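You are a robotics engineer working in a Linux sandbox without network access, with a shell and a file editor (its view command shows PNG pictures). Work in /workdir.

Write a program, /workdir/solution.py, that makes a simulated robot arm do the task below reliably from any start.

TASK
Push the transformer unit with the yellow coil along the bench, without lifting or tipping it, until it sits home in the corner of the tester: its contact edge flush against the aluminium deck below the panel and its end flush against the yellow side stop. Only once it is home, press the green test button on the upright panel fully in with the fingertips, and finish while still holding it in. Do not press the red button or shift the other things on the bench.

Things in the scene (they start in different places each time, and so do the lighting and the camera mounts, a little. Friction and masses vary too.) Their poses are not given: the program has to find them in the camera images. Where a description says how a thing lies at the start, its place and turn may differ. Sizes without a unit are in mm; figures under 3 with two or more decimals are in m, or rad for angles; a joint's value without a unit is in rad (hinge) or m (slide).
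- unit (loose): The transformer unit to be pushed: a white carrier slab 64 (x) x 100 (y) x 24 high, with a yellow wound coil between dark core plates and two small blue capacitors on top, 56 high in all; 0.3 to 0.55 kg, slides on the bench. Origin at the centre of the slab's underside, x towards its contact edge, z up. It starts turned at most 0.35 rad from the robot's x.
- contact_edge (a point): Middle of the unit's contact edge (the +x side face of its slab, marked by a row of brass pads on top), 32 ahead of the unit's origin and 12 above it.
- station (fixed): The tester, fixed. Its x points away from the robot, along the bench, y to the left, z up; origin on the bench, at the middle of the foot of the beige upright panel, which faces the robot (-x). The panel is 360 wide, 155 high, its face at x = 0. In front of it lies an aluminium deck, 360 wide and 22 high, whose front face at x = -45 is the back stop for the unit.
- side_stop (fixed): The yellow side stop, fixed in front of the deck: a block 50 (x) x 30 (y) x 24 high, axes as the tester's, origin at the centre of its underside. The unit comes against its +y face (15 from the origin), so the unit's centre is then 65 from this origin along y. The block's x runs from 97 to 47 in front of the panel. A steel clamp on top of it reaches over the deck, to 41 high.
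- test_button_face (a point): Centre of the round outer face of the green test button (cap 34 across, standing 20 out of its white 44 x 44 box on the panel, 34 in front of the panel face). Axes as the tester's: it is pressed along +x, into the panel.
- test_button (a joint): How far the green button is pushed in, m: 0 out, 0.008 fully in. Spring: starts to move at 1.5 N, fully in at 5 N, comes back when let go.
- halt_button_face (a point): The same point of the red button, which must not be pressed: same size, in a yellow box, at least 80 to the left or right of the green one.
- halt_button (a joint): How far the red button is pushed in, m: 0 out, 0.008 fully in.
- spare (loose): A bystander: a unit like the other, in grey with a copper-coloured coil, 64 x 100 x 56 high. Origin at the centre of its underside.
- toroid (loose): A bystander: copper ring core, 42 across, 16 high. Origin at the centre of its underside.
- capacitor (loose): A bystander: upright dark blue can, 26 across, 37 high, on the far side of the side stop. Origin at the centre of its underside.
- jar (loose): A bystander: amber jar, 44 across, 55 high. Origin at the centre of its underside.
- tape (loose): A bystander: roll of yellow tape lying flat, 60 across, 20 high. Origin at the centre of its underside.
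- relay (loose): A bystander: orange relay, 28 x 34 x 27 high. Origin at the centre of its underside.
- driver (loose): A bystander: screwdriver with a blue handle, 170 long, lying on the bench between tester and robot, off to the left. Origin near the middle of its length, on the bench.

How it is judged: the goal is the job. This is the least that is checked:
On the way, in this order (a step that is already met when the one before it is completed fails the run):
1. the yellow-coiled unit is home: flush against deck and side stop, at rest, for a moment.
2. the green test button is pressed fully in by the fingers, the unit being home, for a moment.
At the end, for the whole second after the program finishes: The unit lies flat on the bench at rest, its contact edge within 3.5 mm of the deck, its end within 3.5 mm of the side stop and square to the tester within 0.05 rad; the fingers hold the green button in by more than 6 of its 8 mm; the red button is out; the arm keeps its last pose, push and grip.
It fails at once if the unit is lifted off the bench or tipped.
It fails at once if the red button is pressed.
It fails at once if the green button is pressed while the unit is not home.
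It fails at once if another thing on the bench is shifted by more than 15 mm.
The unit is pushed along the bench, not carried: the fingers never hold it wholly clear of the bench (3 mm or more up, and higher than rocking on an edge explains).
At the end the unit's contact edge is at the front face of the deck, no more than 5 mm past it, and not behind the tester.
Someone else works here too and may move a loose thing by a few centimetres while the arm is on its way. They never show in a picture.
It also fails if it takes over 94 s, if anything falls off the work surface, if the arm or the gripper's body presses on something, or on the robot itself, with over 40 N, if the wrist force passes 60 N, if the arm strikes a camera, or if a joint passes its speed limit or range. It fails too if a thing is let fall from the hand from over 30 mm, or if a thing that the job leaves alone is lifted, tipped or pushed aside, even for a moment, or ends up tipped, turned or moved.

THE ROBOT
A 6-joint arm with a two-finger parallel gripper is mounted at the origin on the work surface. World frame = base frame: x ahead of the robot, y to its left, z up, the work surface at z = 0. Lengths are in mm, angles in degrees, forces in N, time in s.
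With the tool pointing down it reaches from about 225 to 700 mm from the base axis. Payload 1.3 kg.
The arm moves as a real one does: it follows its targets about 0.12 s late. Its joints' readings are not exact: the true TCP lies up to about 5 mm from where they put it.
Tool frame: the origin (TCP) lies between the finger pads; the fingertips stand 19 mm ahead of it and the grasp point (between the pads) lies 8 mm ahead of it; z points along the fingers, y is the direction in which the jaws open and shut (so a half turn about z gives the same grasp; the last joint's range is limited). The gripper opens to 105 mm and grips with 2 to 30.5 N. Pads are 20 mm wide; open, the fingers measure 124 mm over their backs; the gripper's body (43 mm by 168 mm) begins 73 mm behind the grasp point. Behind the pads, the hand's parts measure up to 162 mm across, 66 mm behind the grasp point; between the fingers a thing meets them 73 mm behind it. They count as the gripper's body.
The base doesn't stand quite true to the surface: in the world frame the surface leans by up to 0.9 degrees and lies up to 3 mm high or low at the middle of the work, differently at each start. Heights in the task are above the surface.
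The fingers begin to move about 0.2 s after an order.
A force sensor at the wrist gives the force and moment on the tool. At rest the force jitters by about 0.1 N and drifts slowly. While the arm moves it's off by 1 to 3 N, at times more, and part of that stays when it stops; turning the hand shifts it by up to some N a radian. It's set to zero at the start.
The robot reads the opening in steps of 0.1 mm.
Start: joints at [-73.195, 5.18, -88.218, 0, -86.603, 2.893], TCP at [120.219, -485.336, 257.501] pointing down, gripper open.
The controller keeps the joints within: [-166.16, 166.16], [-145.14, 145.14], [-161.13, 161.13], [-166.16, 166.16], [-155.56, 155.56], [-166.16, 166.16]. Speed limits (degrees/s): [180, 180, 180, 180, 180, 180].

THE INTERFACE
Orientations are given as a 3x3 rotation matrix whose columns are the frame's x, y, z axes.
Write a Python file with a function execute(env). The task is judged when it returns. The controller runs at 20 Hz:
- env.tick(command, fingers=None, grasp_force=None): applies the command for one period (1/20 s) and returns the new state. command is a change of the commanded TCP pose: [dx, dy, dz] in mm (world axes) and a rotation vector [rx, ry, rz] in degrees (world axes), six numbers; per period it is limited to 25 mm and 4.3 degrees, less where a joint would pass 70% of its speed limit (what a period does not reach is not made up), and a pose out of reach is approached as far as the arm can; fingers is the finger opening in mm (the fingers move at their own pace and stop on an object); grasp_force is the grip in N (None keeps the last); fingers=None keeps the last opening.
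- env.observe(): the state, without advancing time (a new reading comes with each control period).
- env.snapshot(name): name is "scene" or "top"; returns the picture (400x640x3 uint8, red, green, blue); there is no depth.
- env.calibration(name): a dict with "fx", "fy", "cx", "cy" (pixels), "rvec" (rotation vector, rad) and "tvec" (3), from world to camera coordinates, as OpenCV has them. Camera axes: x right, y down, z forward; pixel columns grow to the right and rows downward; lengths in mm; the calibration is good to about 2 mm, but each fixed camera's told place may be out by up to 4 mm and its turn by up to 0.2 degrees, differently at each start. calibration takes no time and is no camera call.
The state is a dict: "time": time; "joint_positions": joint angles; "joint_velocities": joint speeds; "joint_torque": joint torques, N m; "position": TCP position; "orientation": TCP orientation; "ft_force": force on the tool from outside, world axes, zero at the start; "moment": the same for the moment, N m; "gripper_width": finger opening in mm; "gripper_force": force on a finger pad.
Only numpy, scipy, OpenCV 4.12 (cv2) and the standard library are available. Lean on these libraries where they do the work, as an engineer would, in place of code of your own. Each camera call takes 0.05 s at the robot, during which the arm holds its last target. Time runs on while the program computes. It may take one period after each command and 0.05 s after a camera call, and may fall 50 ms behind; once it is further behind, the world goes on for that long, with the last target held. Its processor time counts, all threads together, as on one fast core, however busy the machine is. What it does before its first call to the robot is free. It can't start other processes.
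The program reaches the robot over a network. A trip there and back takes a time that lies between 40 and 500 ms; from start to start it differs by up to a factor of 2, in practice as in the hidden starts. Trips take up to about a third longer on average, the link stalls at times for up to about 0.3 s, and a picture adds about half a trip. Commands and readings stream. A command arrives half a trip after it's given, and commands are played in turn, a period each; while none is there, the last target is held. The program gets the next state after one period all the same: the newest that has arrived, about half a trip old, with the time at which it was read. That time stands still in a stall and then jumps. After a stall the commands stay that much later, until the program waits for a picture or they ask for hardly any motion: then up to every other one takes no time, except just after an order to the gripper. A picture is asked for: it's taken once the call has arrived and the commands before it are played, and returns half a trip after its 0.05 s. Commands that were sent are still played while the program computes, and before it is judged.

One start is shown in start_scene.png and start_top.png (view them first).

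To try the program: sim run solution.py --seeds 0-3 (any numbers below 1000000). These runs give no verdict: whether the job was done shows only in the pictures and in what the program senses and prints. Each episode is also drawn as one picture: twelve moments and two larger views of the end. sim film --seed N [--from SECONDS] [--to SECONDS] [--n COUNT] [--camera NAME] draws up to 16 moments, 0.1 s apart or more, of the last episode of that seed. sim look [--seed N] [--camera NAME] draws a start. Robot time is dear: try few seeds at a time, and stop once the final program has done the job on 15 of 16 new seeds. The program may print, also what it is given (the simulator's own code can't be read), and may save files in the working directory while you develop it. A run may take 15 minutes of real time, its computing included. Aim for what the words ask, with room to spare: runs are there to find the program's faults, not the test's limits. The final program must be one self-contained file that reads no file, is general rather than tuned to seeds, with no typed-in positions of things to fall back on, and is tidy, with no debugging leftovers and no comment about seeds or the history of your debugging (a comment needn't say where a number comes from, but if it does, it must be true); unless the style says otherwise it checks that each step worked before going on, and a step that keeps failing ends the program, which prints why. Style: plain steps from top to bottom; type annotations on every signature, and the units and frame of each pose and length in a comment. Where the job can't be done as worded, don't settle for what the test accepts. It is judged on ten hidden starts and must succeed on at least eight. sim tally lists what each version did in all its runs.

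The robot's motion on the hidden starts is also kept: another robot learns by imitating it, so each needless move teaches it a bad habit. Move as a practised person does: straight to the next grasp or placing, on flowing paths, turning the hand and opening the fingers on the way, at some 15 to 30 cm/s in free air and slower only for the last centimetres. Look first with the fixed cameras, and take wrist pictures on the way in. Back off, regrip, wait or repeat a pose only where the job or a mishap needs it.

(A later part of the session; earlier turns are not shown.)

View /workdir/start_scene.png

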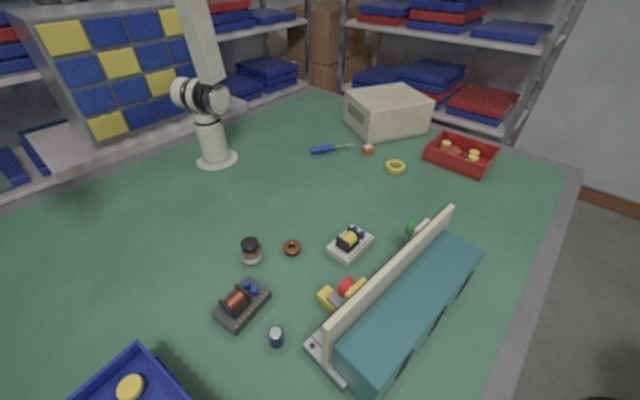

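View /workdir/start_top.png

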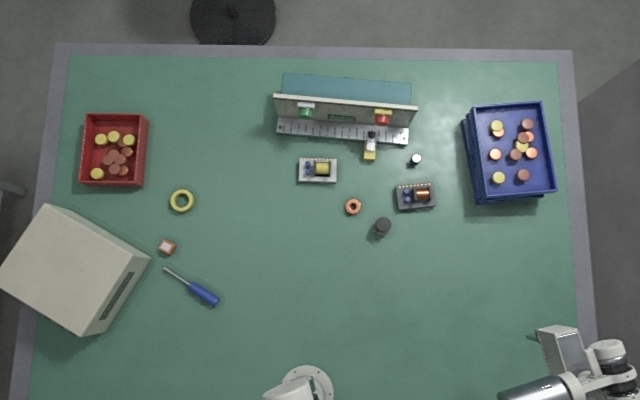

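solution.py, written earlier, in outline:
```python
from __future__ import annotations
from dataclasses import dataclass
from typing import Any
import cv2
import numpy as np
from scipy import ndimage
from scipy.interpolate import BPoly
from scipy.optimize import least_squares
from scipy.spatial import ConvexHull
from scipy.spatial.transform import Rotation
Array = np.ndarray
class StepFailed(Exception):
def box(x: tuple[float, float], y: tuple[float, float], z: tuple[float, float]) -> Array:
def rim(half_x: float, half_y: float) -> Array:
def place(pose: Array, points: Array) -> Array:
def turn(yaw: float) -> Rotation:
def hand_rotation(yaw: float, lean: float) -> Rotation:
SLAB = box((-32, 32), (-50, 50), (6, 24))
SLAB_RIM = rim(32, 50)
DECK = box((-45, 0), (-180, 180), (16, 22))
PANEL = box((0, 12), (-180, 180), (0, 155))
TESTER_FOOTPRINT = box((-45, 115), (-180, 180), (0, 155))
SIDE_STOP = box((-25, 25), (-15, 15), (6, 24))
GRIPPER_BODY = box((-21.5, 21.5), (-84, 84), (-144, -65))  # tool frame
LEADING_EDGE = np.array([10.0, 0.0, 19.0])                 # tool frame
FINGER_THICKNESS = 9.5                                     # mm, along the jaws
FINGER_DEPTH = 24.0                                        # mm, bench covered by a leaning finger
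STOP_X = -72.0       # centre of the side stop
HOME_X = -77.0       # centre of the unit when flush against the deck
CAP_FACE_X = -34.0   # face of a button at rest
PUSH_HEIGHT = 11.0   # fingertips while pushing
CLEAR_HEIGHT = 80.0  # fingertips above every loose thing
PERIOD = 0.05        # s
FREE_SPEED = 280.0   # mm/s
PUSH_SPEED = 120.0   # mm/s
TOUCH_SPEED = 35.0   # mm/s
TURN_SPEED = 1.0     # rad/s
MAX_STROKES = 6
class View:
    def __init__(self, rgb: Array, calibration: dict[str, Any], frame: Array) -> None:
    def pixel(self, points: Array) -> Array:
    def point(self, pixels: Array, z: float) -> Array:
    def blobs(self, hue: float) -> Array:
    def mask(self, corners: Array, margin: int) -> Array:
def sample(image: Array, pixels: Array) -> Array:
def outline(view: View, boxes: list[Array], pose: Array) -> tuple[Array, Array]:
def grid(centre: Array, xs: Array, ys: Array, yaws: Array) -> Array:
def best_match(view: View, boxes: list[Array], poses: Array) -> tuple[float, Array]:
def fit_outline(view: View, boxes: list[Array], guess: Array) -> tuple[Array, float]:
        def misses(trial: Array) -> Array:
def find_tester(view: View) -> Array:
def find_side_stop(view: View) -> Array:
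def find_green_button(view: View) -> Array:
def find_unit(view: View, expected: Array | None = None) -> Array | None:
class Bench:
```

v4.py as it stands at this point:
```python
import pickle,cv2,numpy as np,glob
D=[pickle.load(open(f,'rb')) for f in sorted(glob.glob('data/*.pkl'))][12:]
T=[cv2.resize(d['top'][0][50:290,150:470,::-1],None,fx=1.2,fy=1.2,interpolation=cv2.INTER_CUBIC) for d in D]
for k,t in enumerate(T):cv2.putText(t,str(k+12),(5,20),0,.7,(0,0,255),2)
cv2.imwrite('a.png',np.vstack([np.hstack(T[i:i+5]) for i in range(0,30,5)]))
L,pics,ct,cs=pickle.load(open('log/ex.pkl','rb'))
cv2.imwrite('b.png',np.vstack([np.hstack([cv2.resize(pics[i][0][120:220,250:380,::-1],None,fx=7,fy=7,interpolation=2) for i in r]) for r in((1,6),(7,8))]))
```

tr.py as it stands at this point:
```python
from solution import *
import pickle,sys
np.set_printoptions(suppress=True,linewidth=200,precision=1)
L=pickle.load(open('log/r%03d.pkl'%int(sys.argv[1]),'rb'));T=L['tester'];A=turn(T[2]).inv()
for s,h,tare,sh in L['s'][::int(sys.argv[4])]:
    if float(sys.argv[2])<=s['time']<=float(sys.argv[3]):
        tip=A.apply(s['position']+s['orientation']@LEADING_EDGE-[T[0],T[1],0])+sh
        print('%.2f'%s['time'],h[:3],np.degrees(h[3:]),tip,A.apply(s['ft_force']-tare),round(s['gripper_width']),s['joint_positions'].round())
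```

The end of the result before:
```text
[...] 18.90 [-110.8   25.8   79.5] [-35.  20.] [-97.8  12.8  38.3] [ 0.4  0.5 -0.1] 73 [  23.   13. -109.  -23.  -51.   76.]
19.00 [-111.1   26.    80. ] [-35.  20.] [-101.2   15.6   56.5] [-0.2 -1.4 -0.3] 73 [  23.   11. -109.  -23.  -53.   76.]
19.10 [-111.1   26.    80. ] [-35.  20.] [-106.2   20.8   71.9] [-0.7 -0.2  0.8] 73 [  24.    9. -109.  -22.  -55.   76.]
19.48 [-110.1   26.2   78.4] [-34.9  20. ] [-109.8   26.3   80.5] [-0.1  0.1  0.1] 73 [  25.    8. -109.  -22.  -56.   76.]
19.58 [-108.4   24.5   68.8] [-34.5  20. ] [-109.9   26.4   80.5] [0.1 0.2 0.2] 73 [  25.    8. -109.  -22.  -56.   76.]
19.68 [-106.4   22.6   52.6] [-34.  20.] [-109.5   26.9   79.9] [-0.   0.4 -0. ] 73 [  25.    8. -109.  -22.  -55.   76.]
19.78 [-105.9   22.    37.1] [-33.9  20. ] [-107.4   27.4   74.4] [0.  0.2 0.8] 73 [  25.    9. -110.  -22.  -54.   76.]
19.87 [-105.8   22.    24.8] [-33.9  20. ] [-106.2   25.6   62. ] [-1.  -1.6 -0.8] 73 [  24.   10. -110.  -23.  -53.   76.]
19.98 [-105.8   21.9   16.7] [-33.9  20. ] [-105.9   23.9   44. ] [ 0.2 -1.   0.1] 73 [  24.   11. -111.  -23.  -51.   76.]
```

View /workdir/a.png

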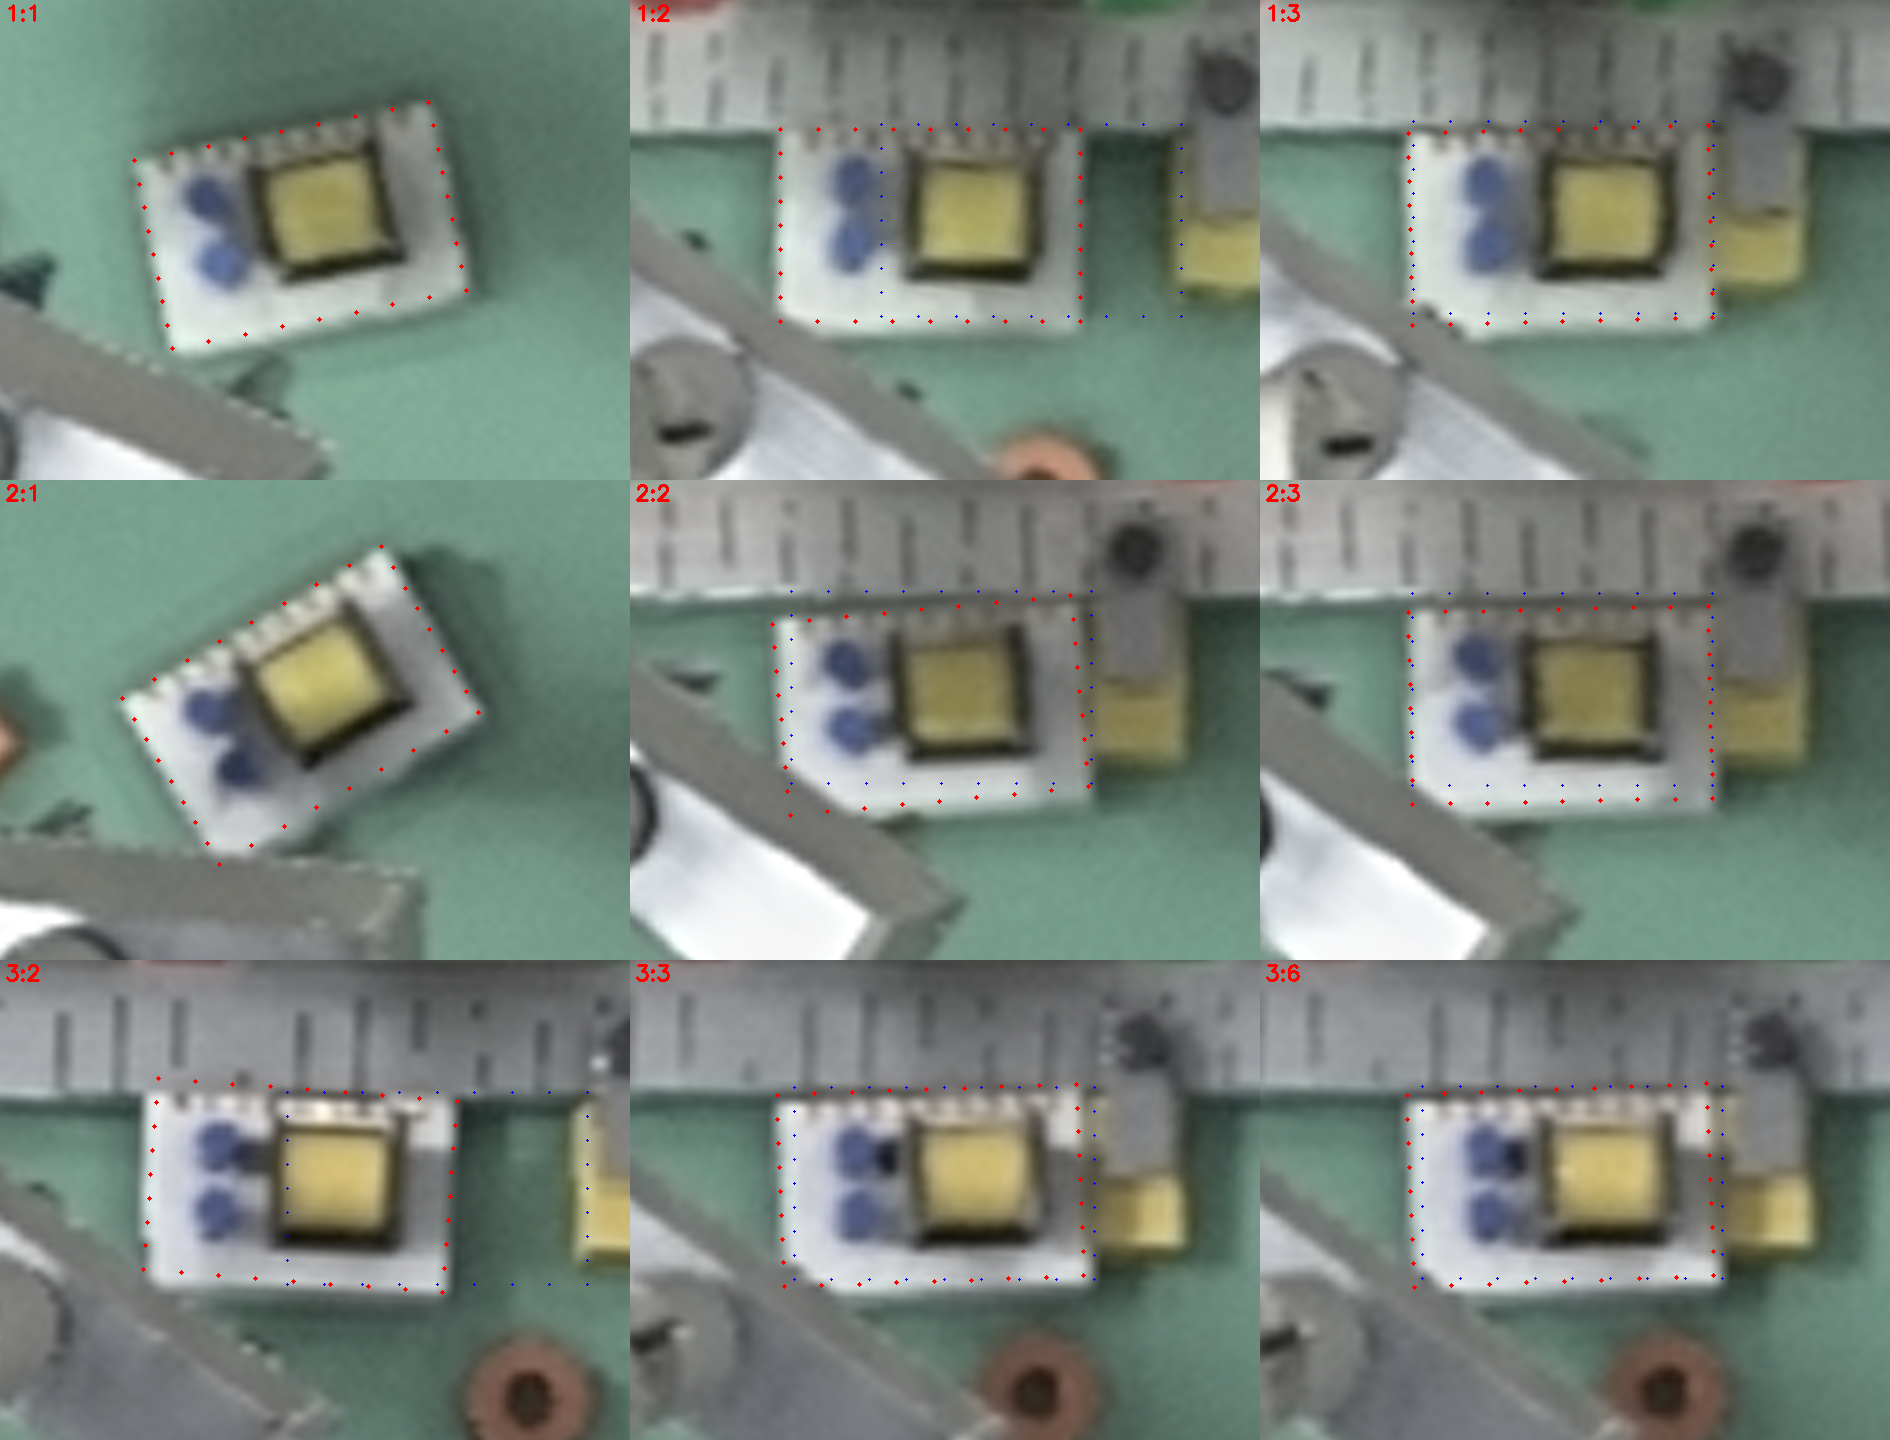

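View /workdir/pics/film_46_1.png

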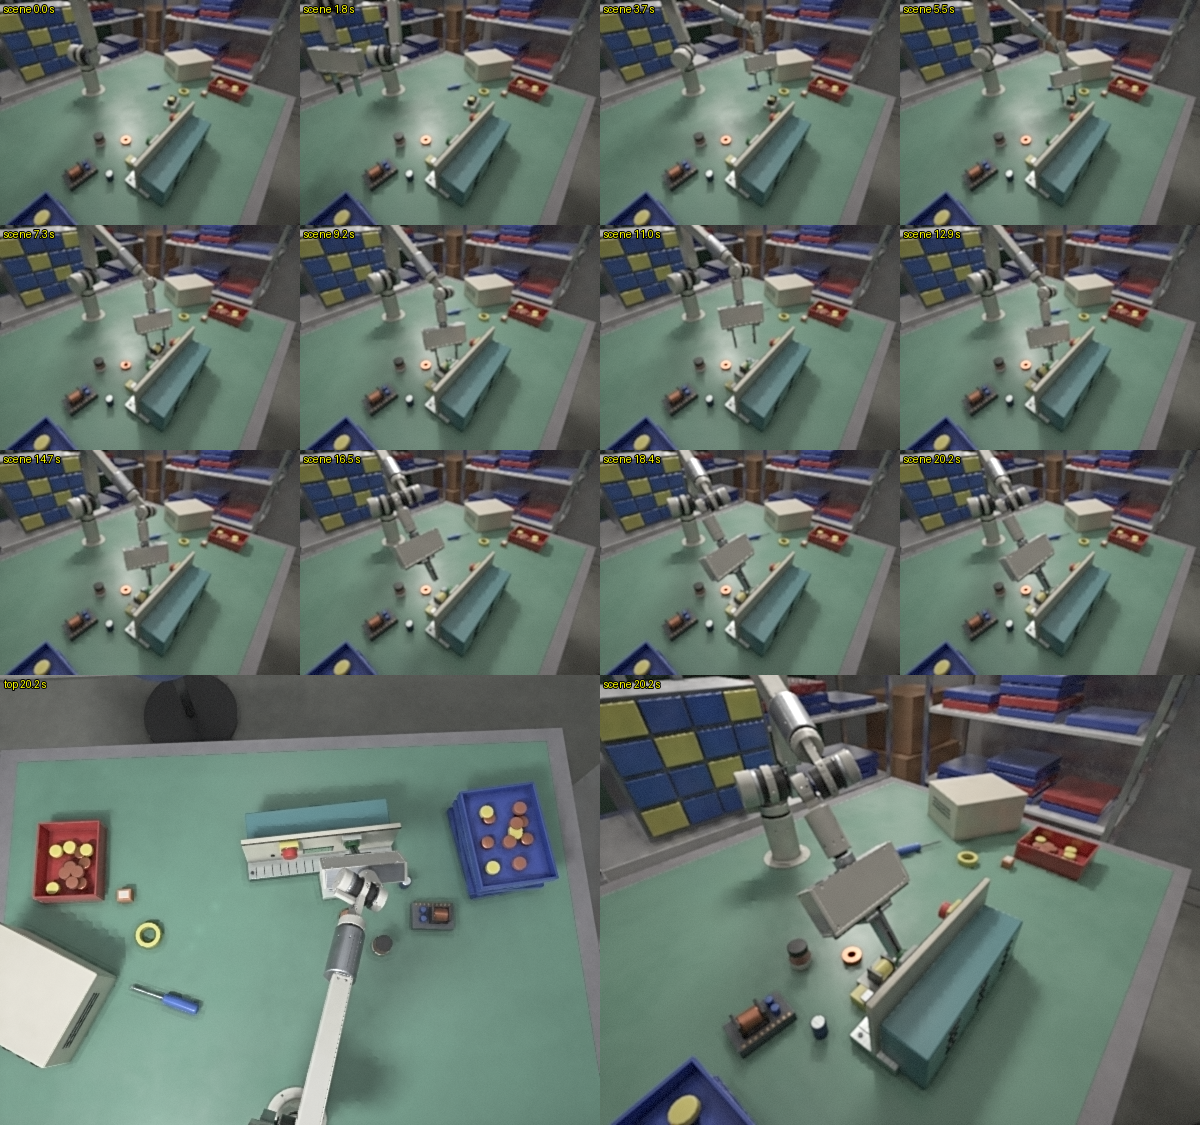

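```bash
cd /workdir; python3 tr.py 2 4.8 9.5 2; python3 tr.py 1 15.2 21 2; python3 - <<'E'
import pickle,numpy as np
L=pickle.load(open('log/r001.pkl','rb'))
for s in L['s']:
    if abs(s[0]['joint_velocities']).max()>75: print(s[0]['time'],s[0]['joint_velocities'].round(),s[0]['joint_positions'].round())
E
cat > t7.py <<'E'
import solution as S
from solution import *
import pickle,glob
np.set_printoptions(suppress=True,linewidth=220,precision=2)
D=[pickle.load(open(f,'rb')) for f in sorted(glob.glob('data/*.pkl'))]
Ls=[pickle.load(open('log/r%03d.pkl'%k,'rb')) for k in(1,2,3)]
base=[]
for d in D:
    v=View(d['top'][0],d['cal_top'],np.zeros(3));s=find_tester(v);v=View(d['top'][0],d['cal_top'],s);base.append((s,find_unit(v),find_side_stop(v)))
def mk(pic,cal,s,mode):
    v=View(pic,cal,s);r,g,b=cv2.split(v.rgb)
    if mode=='raw': v.greenness=np.clip((g-r)/160,-.02,.3)
    if mode=='rawnc': v.greenness=(g-r)/160
    if mode=='lin': v.greenness=((g/255)**2.2-(r/255)**2.2)*1.3
    if mode=='cr': v.greenness=(g-(r+b)/2)/110
    return v
def edges(v,B,pose):
    pts,n=outline(v,[B],pose);off=np.arange(-2.5,2.6,.25);px=v.pixel(place(pose,pts));ac=px[:,None]+off[:,None]*n[:,None]
    rise=sample(v.greenness,ac+n[:,None])-sample(v.greenness,ac-n[:,None]);w=np.clip(rise-.6*rise.max(1,keepdims=True),1e-9,None);sh=w@off/w.sum(1)
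    ex=abs(pts[:,0])>B[-1,0]-.01;ey=abs(pts[:,1])>B[-1,1]-.01;ok=rise.max(1)>.03
    m=lambda k:np.median(sh[k&ok]) if (k&ok).any() else 0
    return m(ex&~ey&(pts[:,0]>0))+m(ex&~ey&(pts[:,0]<0)),m(ey&~ex&(pts[:,1]>0))+m(ey&~ex&(pts[:,1]<0)),np.median(abs(sh-np.median(sh)))
for mode in('norm','raw','rawnc','lin','cr'):
    R=[]
    for d,(s,u,st) in zip(D,base):
        v=mk(d['top'][0],d['cal_top'],s,mode);p,_=fit_outline(v,[SLAB],u);q,_=fit_outline(v,[SIDE_STOP],st)
        R.append([*edges(v,SLAB,p),edges(v,SIDE_STOP,q)[1],q[0]-STOP_X,q[2]*100])
    print(mode,np.mean(R,0),np.std(R,0))
    for L,idx in zip(Ls,((2,3),(2,3,4,5),(2,3,4,5))):
        st=fit_outline(mk(L['pics'][0][0],L['cal'],L['tester'],mode),[SIDE_STOP],np.array([STOP_X,L['home'][1]-65,0]))[0]
        print('   ',*[(fit_outline(mk(L['pics'][i][0],L['cal'],L['tester'],mode),[SLAB],L['ev'][i-1][0])[0]-[HOME_X,st[1]+65,0]) for i in idx])
E
python3 t7.py
```

```text
4.84 [-223.7   90.2   11.3] [-4.6 20. ] [-225.9   93.5   24.9] [ 0.3 -0.5 -0.3] 73 [  37.   -4. -130.  -22.  -42.   61.]
4.94 [-219.   89.   11.] [-4.6 20. ] [-225.9   92.6   16.9] [0.9 0.1 0.4] 73 [  37.   -3. -130.  -22.  -41.   61.]
5.03 [-214.2   87.7   11. ] [-4.7 20. ] [-224.6   90.9   12.5] [ 0.6 -0.2 -0.4] 73 [  36.   -2. -130.  -22.  -40.   61.]
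5.14 [-209.1   85.7   11. ] [-5.2 20. ] [-221.7   87.8    9.4] [-1.1 -0.9 -1.7] 73 [  36.   -2. -130.  -22.  -40.   61.]
5.22 [-203.1   82.7   11. ] [-6.6 20. ] [-217.5   87.     9.9] [ 1.  -0.8  0.1] 73 [  35.   -1. -129.  -22.  -40.   60.]
5.33 [-195.6   78.6   11. ] [-8.7 20. ] [-211.6   85.7   10.4] [-0.3  0.4 -1.4] 73 [  35.   -1. -129.  -22.  -40.   60.]
5.44 [-186.3   73.6   11. ] [-11.2  20. ] [-204.5   83.3   10.7] [-0.7  0.6 -0.4] 73 [  34.    0. -128.  -22.  -40.   60.]
5.54 [-176.   68.   11.] [-13.9  20. ] [-197.1   79.3   10.9] [-0.6  0.8  0.3] 73 [  33.    1. -126.  -22.  -40.   62.]
5.64 [-165.5   62.2   11. ] [-16.7  20. ] [-188.    74.5   11. ] [-1.4  0.4 -0.8] 73 [  32.    3. -125.  -23.  -41.   63.]
5.74 [-154.9   56.5   11. ] [-19.5  20. ] [-177.8   69.    11.1] [ 0.6 -0.3  0.3] 73 [  31.    4. -124.  -23.  -41.   65.]
5.84 [-144.4   50.7   11. ] [-22.3  20. ] [-167.9   63.6   11.1] [ 0.5 -0.1 -1.6] 73 [  30.    6. -122.  -23.  -42.   67.]
5.93 [-134.   45.   11.] [-25.1  20. ] [-158.5   58.4   11. ] [1.4 1.2 0.5] 73 [  29.    7. -120.  -24.  -43.   69.]
6.04 [-124.2   39.6   11. ] [-27.6  20. ] [-147.1   52.2   11. ] [ 1.1  0.7 -0.3] 73 [  28.    9. -118.  -24.  -43.   71.]
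6.14 [-116.1   35.1   11. ] [-29.8  20. ] [-136.6   46.4   11. ] [-0.7  1.1 -0.6] 73 [  27.   10. -117.  -24.  -44.   72.]
6.24 [-109.6   31.5   11. ] [-31.5  20. ] [-126.7   41.    11. ] [-0.5  0.4 -0.3] 73 [  26.   12. -115.  -24.  -45.   74.]
6.34 [-104.5   28.6   11. ] [-32.8  20. ] [-118.1   36.2   11. ] [-0.2  0.5 -0.3] 73 [  25.   13. -113.  -24.  -46.   75.]
6.44 [-100.5   26.4   11. ] [-33.8  20. ] [-111.2   32.3   11. ] [ 0.1  1.  -1.5] 73 [  25.   15. -112.  -24.  -46.   76.]
6.54 [-97.6  24.8  11. ] [-34.6  20. ] [-105.8   29.3   11. ] [-0.1  0.1 -0.8] 73 [  24.   15. -111.  -24.  -47.   77.]
6.63 [-96.2  24.   11. ] [-34.9  20. ] [-101.9   27.2   11.1] [ 0.4  1.  -0.9] 73 [  24.   16. -110.  -24.  -47.   78.]
6.73 [-96.   23.9  11. ] [-35.  20.] [-98.6  25.3  11.1] [ 0.5  0.8 -0.7] 73 [  24.   17. -109.  -24.  -47.   78.]
6.83 [-94.6  22.6  11. ] [-35.  20.] [-96.7  24.3  11.2] [ 0.8  0.9 -0.6] 73 [  24.   17. -109.  -24.  -48.   79.]
6.93 [-93.2  21.3  11. ] [-35.  20.] [-96.1  23.9  11.2] [ 0.4  1.5 -0.7] 73 [  24.   17. -109.  -24.  -48.   79.]
7.04 [-91.8  20.   11. ] [-35.  20.] [-95.1  22.9  11.2] [ 0.6  1.1 -0.8] 73 [  23.   17. -109.  -24.  -48.   79.]
7.14 [-90.4  18.8  11. ] [-35.  20.] [-94.   21.4  11.2] [-1.3  2.1  0.5] 73 [  23.   17. -109.  -24.  -48.   78.]
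7.22 [-89.2  17.6  11. ] [-35.  20.] [-93.2  20.4  11.1] [-2.5  2.6  0.7] 73 [  23.   17. -108.  -24.  -48.   78.]
7.34 [-88.2  16.4  11. ] [-35.  20.] [-91.8  19.   10.9] [-2.8  2.2  0.9] 73 [  23.   17. -108.  -24.  -48.   78.]
7.43 [-87.2  15.3  11. ] [-35.  20.] [-90.5  17.9  10.8] [-3.8  2.8  0.8] 73 [  23.   17. -108.  -24.  -48.   78.]
7.54 [-86.5  14.2  11. ] [-35.  20.] [-90.1  17.3  10.6] [-9.6  5.3  4.8] 73 [  22.   18. -108.  -24.  -48.   77.]
7.64 [-86.4  13.4  11. ] [-35.  20.] [-90.   17.   10.5] [-13.7   6.4   7.5] 73 [  22.   18. -108.  -24.  -48.   77.]
7.74 [-86.9  12.6  11. ] [-35.  20.] [-89.8  16.5  10.5] [-16.1   7.5   9.3] 73 [  22.   18. -108.  -24.  -48.   77.]
7.84 [-87.5  12.   11. ] [-35.  20.] [-89.8  16.1  10.5] [-17.5   8.1  10.9] 73 [  22.   18. -108.  -24.  -48.   77.]
7.93 [-88.2  11.4  11. ] [-35.  20.] [-89.7  15.8  10.4] [-18.2   8.4  11.3] 73 [  22.   18. -108.  -24.  -48.   77.]
8.03 [-88.9  10.8  11. ] [-35.  20.] [-89.7  15.7  10.4] [-18.9   8.3  11.7] 73 [  22.   18. -108.  -24.  -48.   77.]
8.13 [-89.6  10.3  11. ] [-35.  20.] [-89.7  15.5  10.4] [-17.4   8.1  11.8] 73 [  22.   18. -108.  -24.  -48.   77.]
8.24 [-90.3   9.7  11. ] [-35.  20.] [-89.8  14.8  10.4] [-14.    7.   10.2] 73 [  22.   17. -108.  -24.  -47.   77.]
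8.32 [-90.6   9.   11. ] [-35.  20.] [-89.9  14.   10.5] [-11.6   5.5   8.7] 73 [  22.   17. -108.  -24.  -47.   77.]
8.44 [-90.6   8.1  11. ] [-35.  20.] [-90.   12.7  10.5] [-9.1  4.8  6.5] 73 [  22.   17. -108.  -24.  -47.   77.]
8.54 [-90.3   7.3  11. ] [-35.  20.] [-90.   12.3  10.5] [-8.5  7.4  5.6] 73 [  22.   17. -109.  -24.  -47.   77.]
8.64 [-90.    6.6  11. ] [-35.  20.] [-90.   12.2  10.6] [-9.1  9.1  5.2] 73 [  22.   17. -109.  -24.  -47.   77.]
8.73 [-89.8   6.2  11. ] [-35.  20.] [-89.9  12.2  10.6] [-9.8 10.9  5.8] 73 [  22.   17. -109.  -24.  -47.   77.]
8.84 [-90.2   6.5  11.6] [-35.  20.] [-89.9  12.2  10.6] [-11.3  12.1   6.4] 73 [  22.   17. -109.  -24.  -47.   77.]
8.94 [-92.3   8.7  12.2] [-35.  20.] [-89.9  12.1  10.6] [-11.5  12.5   6.1] 73 [  22.   17. -109.  -24.  -47.   77.]
9.03 [-95.7  12.1  13. ] [-35.  20.] [-90.   12.1  10.6] [-9.4 12.4  3.9] 73 [  22.   17. -109.  -24.  -47.   77.]
9.14 [-97.6  13.9  23.1] [-35.  20.] [-90.2  12.3  11. ] [-0.3  8.5 -1.8] 73 [  22.   17. -109.  -24.  -47.   77.]
9.24 [-98.   14.4  40.1] [-35.  20.] [-91.6  12.9  12.4] [ 2.6  5.  -3.1] 73 [  22.   17. -109.  -24.  -47.   77.]
9.33 [-101.1   17.2   58. ] [-35.  20.] [-94.4  13.6  18.8] [ 2.9  5.4 -3.4] 73 [  22.   16. -109.  -24.  -48.   77.]
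9.44 [-107.5   22.9   73.2] [-35.  20.] [-97.8  13.3  33.7] [ 1.6  4.5 -0.3] 73 [  23.   14. -109.  -23.  -50.   76.]
15.43 [-125.4    0.7   80. ] [-35.  20.] [-124.7   -0.1   81.3] [ 0.1 -0.4  0.8] 0 [  -2.   -4. -121.  -13.  -46.   37.]
15.53 [-125.1    0.2   80.4] [-34.7  20.1] [-124.9   -0.1   81.3] [ 0.2 -0.2  0.5] 0 [  -2.   -4. -121.  -13.  -46.   37.]
15.64 [-122.9   -3.    82.5] [-33.1  20.8] [-125.1   -0.    81.4] [ 0.1 -0.3  0.4] 0 [  -2.   -4. -121.  -13.  -46.   37.]
15.74 [-118.1  -10.2   87.3] [-29.4  22.4] [-125.2    0.    81.4] [ 0.2 -0.   0.3] 0 [  -2.   -4. -121.  -13.  -46.   37.]
15.83 [-111.5  -20.    93.9] [-24.5  24.5] [-125.    -0.5   81.7] [ 0.2 -0.3  0.1] 0 [  -2.   -4. -121.  -13.  -46.   36.]
15.94 [-104.5  -30.4  100.9] [-19.2  26.8] [-122.2   -4.    84.1] [ 1.2 -0.4  0.5] 0 [  -3.   -5. -122.  -13.  -45.   33.]
16.04 [-97.5 -40.8 107.9] [-13.9  29. ] [-117.3  -10.8   88.8] [ 0.2 -0.2 -0.6] 0 [  -4.   -5. -122.  -11.  -43.   27.]
16.13 [-90.5 -51.2 114.8] [-8.7 31.3] [-111.5  -19.3   94.6] [-2.  -0.4 -0.4] 0 [  -6.   -6. -122.   -9.  -41.   19.]
16.24 [-83.2 -60.3 120.9] [-4.1 33.2] [-105.6  -30.   100.3] [ 0.2  2.3 -0. ] 0 [  -9.   -7. -122.   -4.  -38.    8.]
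16.34 [-75.4 -66.  124.8] [-1.2 34.5] [-100.5  -39.6  105.5] [-1.2  0.6  0.8] 0 [ -12.   -7. -122.    3.  -36.   -4.]
16.44 [-66.8 -68.1 126.2] [-0.1 34.9] [-93.3 -49.3 114.8] [-0.7  0.7  1.3] 0 [ -15.   -6. -120.   10.  -36.  -17.]
16.54 [-57.8 -68.3 126.3] [ 0. 35.] [-85.5 -58.6 122. ] [-1.4 -0.6  0.3] 0 [ -18.   -5. -119.   16.  -36.  -28.]
16.63 [-49.8 -68.3 126.3] [ 0. 35.] [-78.2 -64.6 125.8] [-0.6  0.1  0.7] 0 [ -20.   -4. -117.   20.  -36.  -35.]
16.74 [-44.4 -68.3 126.3] [ 0. 35.] [-68.8 -67.4 127.6] [-0.3  1.9  1.1] 0 [ -20.   -2. -116.   22.  -36.  -38.]
16.84 [-42.3 -68.3 126.3] [ 0. 35.] [-60.2 -68.4 127.4] [ 0.2  0.4 -0.1] 0 [ -20.   -1. -114.   22.  -36.  -38.]
16.94 [-42.  -68.3 126.3] [ 0. 35.] [-51.7 -68.1 127.1] [0.1 0.3 1.9] 0 [ -20.    0. -113.   22.  -36.  -37.]
17.03 [-39.9 -68.3 126.3] [ 0. 35.] [-46.4 -67.8 126.7] [-0.2  0.1 -1. ] 0 [ -19.    1. -112.   22.  -36.  -37.]
17.14 [-37.7 -68.3 126.3] [ 0. 35.] [-43.7 -67.5 126.4] [-0.7  0.3 -1.2] 0 [ -19.    2. -112.   22.  -36.  -37.]
17.23 [-35.7 -68.3 126.3] [ 0. 35.] [-42.1 -67.5 126.4] [-0.6  0.1 -1.4] 0 [ -19.    2. -111.   22.  -36.  -37.]
17.34 [-33.6 -68.3 126.3] [ 0. 35.] [-39.6 -67.5 126.7] [-0.7 -0.3 -2. ] 0 [ -19.    2. -111.   22.  -36.  -36.]
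17.44 [-31.5 -68.3 126.3] [ 0. 35.] [-37.5 -67.6 126.7] [-0.6  0.  -1. ] 0 [ -19.    3. -111.   22.  -36.  -36.]
17.52 [-29.4 -68.3 126.3] [ 0. 35.] [-36.3 -67.6 126.7] [-0.3  0.2 -1.3] 0 [ -19.    3. -110.   22.  -36.  -36.]
17.63 [-27.3 -68.3 126.3] [ 0. 35.] [-34.  -67.6 126.7] [-0.9  0.  -1.2] 0 [ -19.    3. -110.   22.  -36.  -36.]
17.73 [-25.2 -68.3 126.3] [ 0. 35.] [-32.1 -67.6 126.7] [-1.4  1.  -0.9] 0 [ -18.    3. -110.   21.  -36.  -36.]
17.84 [-23.4 -68.3 126.3] [ 0. 35.] [-29.9 -67.6 126.6] [-2.9  0.7  0.3] 0 [ -18.    4. -109.   21.  -36.  -36.]
17.95 [-21.7 -68.3 126.3] [ 0. 35.] [-27.7 -67.6 126.5] [-4.   0.6  0.3] 0 [ -18.    4. -109.   21.  -36.  -36.]
18.03 [-20.3 -68.3 126.3] [ 0. 35.] [-26.1 -67.6 126.5] [-4.7  0.9  0.8] 0 [ -18.    4. -109.   21.  -36.  -35.]
18.12 [-18.9 -68.3 126.3] [ 0. 35.] [-24.5 -67.6 126.4] [-5.3  0.5  1.2] 0 [ -18.    5. -108.   21.  -36.  -35.]
18.23 [-18.3 -68.3 126.3] [ 0. 35.] [-23.5 -67.7 126.2] [-17.6   2.7   8.2] 0 [ -18.    5. -108.   21.  -36.  -35.]
18.34 [-18.3 -68.3 126.3] [ 0. 35.] [-23.2 -67.7 126.1] [-25.5   4.2  12.7] 0 [ -18.    5. -108.   21.  -36.  -35.]
18.44 [-18.3 -68.3 126.3] [ 0. 35.] [-23.  -67.7 126. ] [-32.    5.5  16.4] 0 [ -18.    5. -108.   21.  -36.  -35.]
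18.54 [-18.3 -68.3 126.3] [ 0. 35.] [-23.  -67.7 126.1] [-32.6   5.7  16.5] 0 [ -18.    5. -108.   21.  -36.  -35.]
18.65 [-18.3 -68.3 126.3] [ 0. 35.] [-23.  -67.8 126.1] [-32.6   5.8  16.4] 0 [ -18.    5. -108.   21.  -36.  -35.]
16.0417 [-19.  -8.  -3.  22.  23. -76.] [  -4.   -5. -122.  -11.  -43.   27.]
16.0833 [-22.  -7.  -2.  28.  25. -87.] [  -5.   -6. -122.  -10.  -42.   24.]
16.1333 [-25.  -6.  -1.  37.  25. -98.] [  -6.   -6. -122.   -9.  -41.   19.]
16.1833 [ -27.   -5.    0.   45.   24. -108.] [  -8.   -6. -122.   -7.  -39.   14.]
16.2417 [ -29.   -2.    1.   56.   20. -117.] [  -9.   -7. -122.   -4.  -38.    8.]
16.2833 [ -30.   -0.    4.   61.   17. -122.] [ -10.   -7. -122.   -1.  -37.    3.]
16.3417 [ -31.   -0.    8.   68.   11. -125.] [ -12.   -7. -122.    3.  -36.   -4.]
16.3833 [ -31.    1.   11.   71.    7. -126.] [ -13.   -7. -121.    5.  -36.  -10.]
16.4417 [ -31.    7.   15.   72.    1. -124.] [ -15.   -6. -120.   10.  -36.  -17.]
16.475 [ -30.    9.   16.   70.    0. -119.] [ -16.   -6. -120.   12.  -36.  -21.]
16.5417 [-24.  13.  18.  57.  -4. -95.] [ -18.   -5. -119.   16.  -36.  -28.]
norm [ 0.52  1.    0.13  1.84 -0.06  0.86] [0.35 0.32 0.06 0.4  1.4  3.66]
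    [-1.71 33.51 -0.  ] [-2.71  0.99  0.02]
    [-5.86  3.55  0.09] [-5.32  0.53  0.02] [-4.45  0.69 -0.  ] [-5.24  0.57  0.02]
    [ 0.85 45.51 -0.07] [-0.73  4.6   0.04] [-1.22  4.54  0.05] [-1.24  4.63  0.04]
raw [ 0.79  1.16  0.15  1.74 -0.04  0.22] [0.36 0.33 0.06 0.37 1.35 5.03]
    [-1.17 34.48 -0.02] [-2.27  1.3   0.02]
    [-3.25  3.51  0.09] [-2.64  0.62 -0.03] [-1.47  0.48 -0.05] [-1.27  0.39 -0.07]
    [ 1.3  45.86 -0.09] [0.65 3.2  0.04] [0.13 3.9  0.06] [-0.61  3.09  0.08]
rawnc [ 0.79  1.16  0.15  1.45  1.25 -0.14] [0.36 0.33 0.06 0.26 1.32 4.37]
    [-1.17 34.48 -0.02] [-2.27  1.3   0.02]
    [-3.25  3.48  0.09] [-2.64  0.58 -0.03] [-1.47  0.44 -0.05] [-1.27  0.35 -0.07]
    [ 1.29 45.48 -0.09] [0.7  2.87 0.04] [-0.23  3.36  0.06] [-0.59  2.73  0.07]
lin [ 0.86  1.44  0.39 -0.28  4.28  3.63] [ 1.16  1.    0.14  1.49  3.53 16.37]
    [ 2.43 33.82 -0.3 ] [ 5.54 -1.72 -0.05]
    [3.15 0.04 0.02] [ 2.6  -3.12 -0.04] [ 2.62 -3.06 -0.03] [ 2.43 -3.19 -0.03]
    [-4.78 40.67  0.03] [-6.77  0.34 -0.81] [ 3.29  2.04 -0.09] [-5.42 -0.47 -0.77]
cr [ 0.6   0.83  0.2  -2.19  0.72  5.9 ] [ 0.4   0.39  0.05  1.07  2.05 28.17]
    [-1.11 51.96 -0.02] [-2.6  19.46  0.03]
    [-3.98 14.33  0.11] [-1.72 11.64 -0.06] [-1.87 11.73 -0.04] [-1.91 11.8  -0.05]
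    [ 2.41 45.39 -0.12] [-0.78  2.7   0.08] [-0.79  3.55  0.08] [-1.09  2.72  0.08]
```

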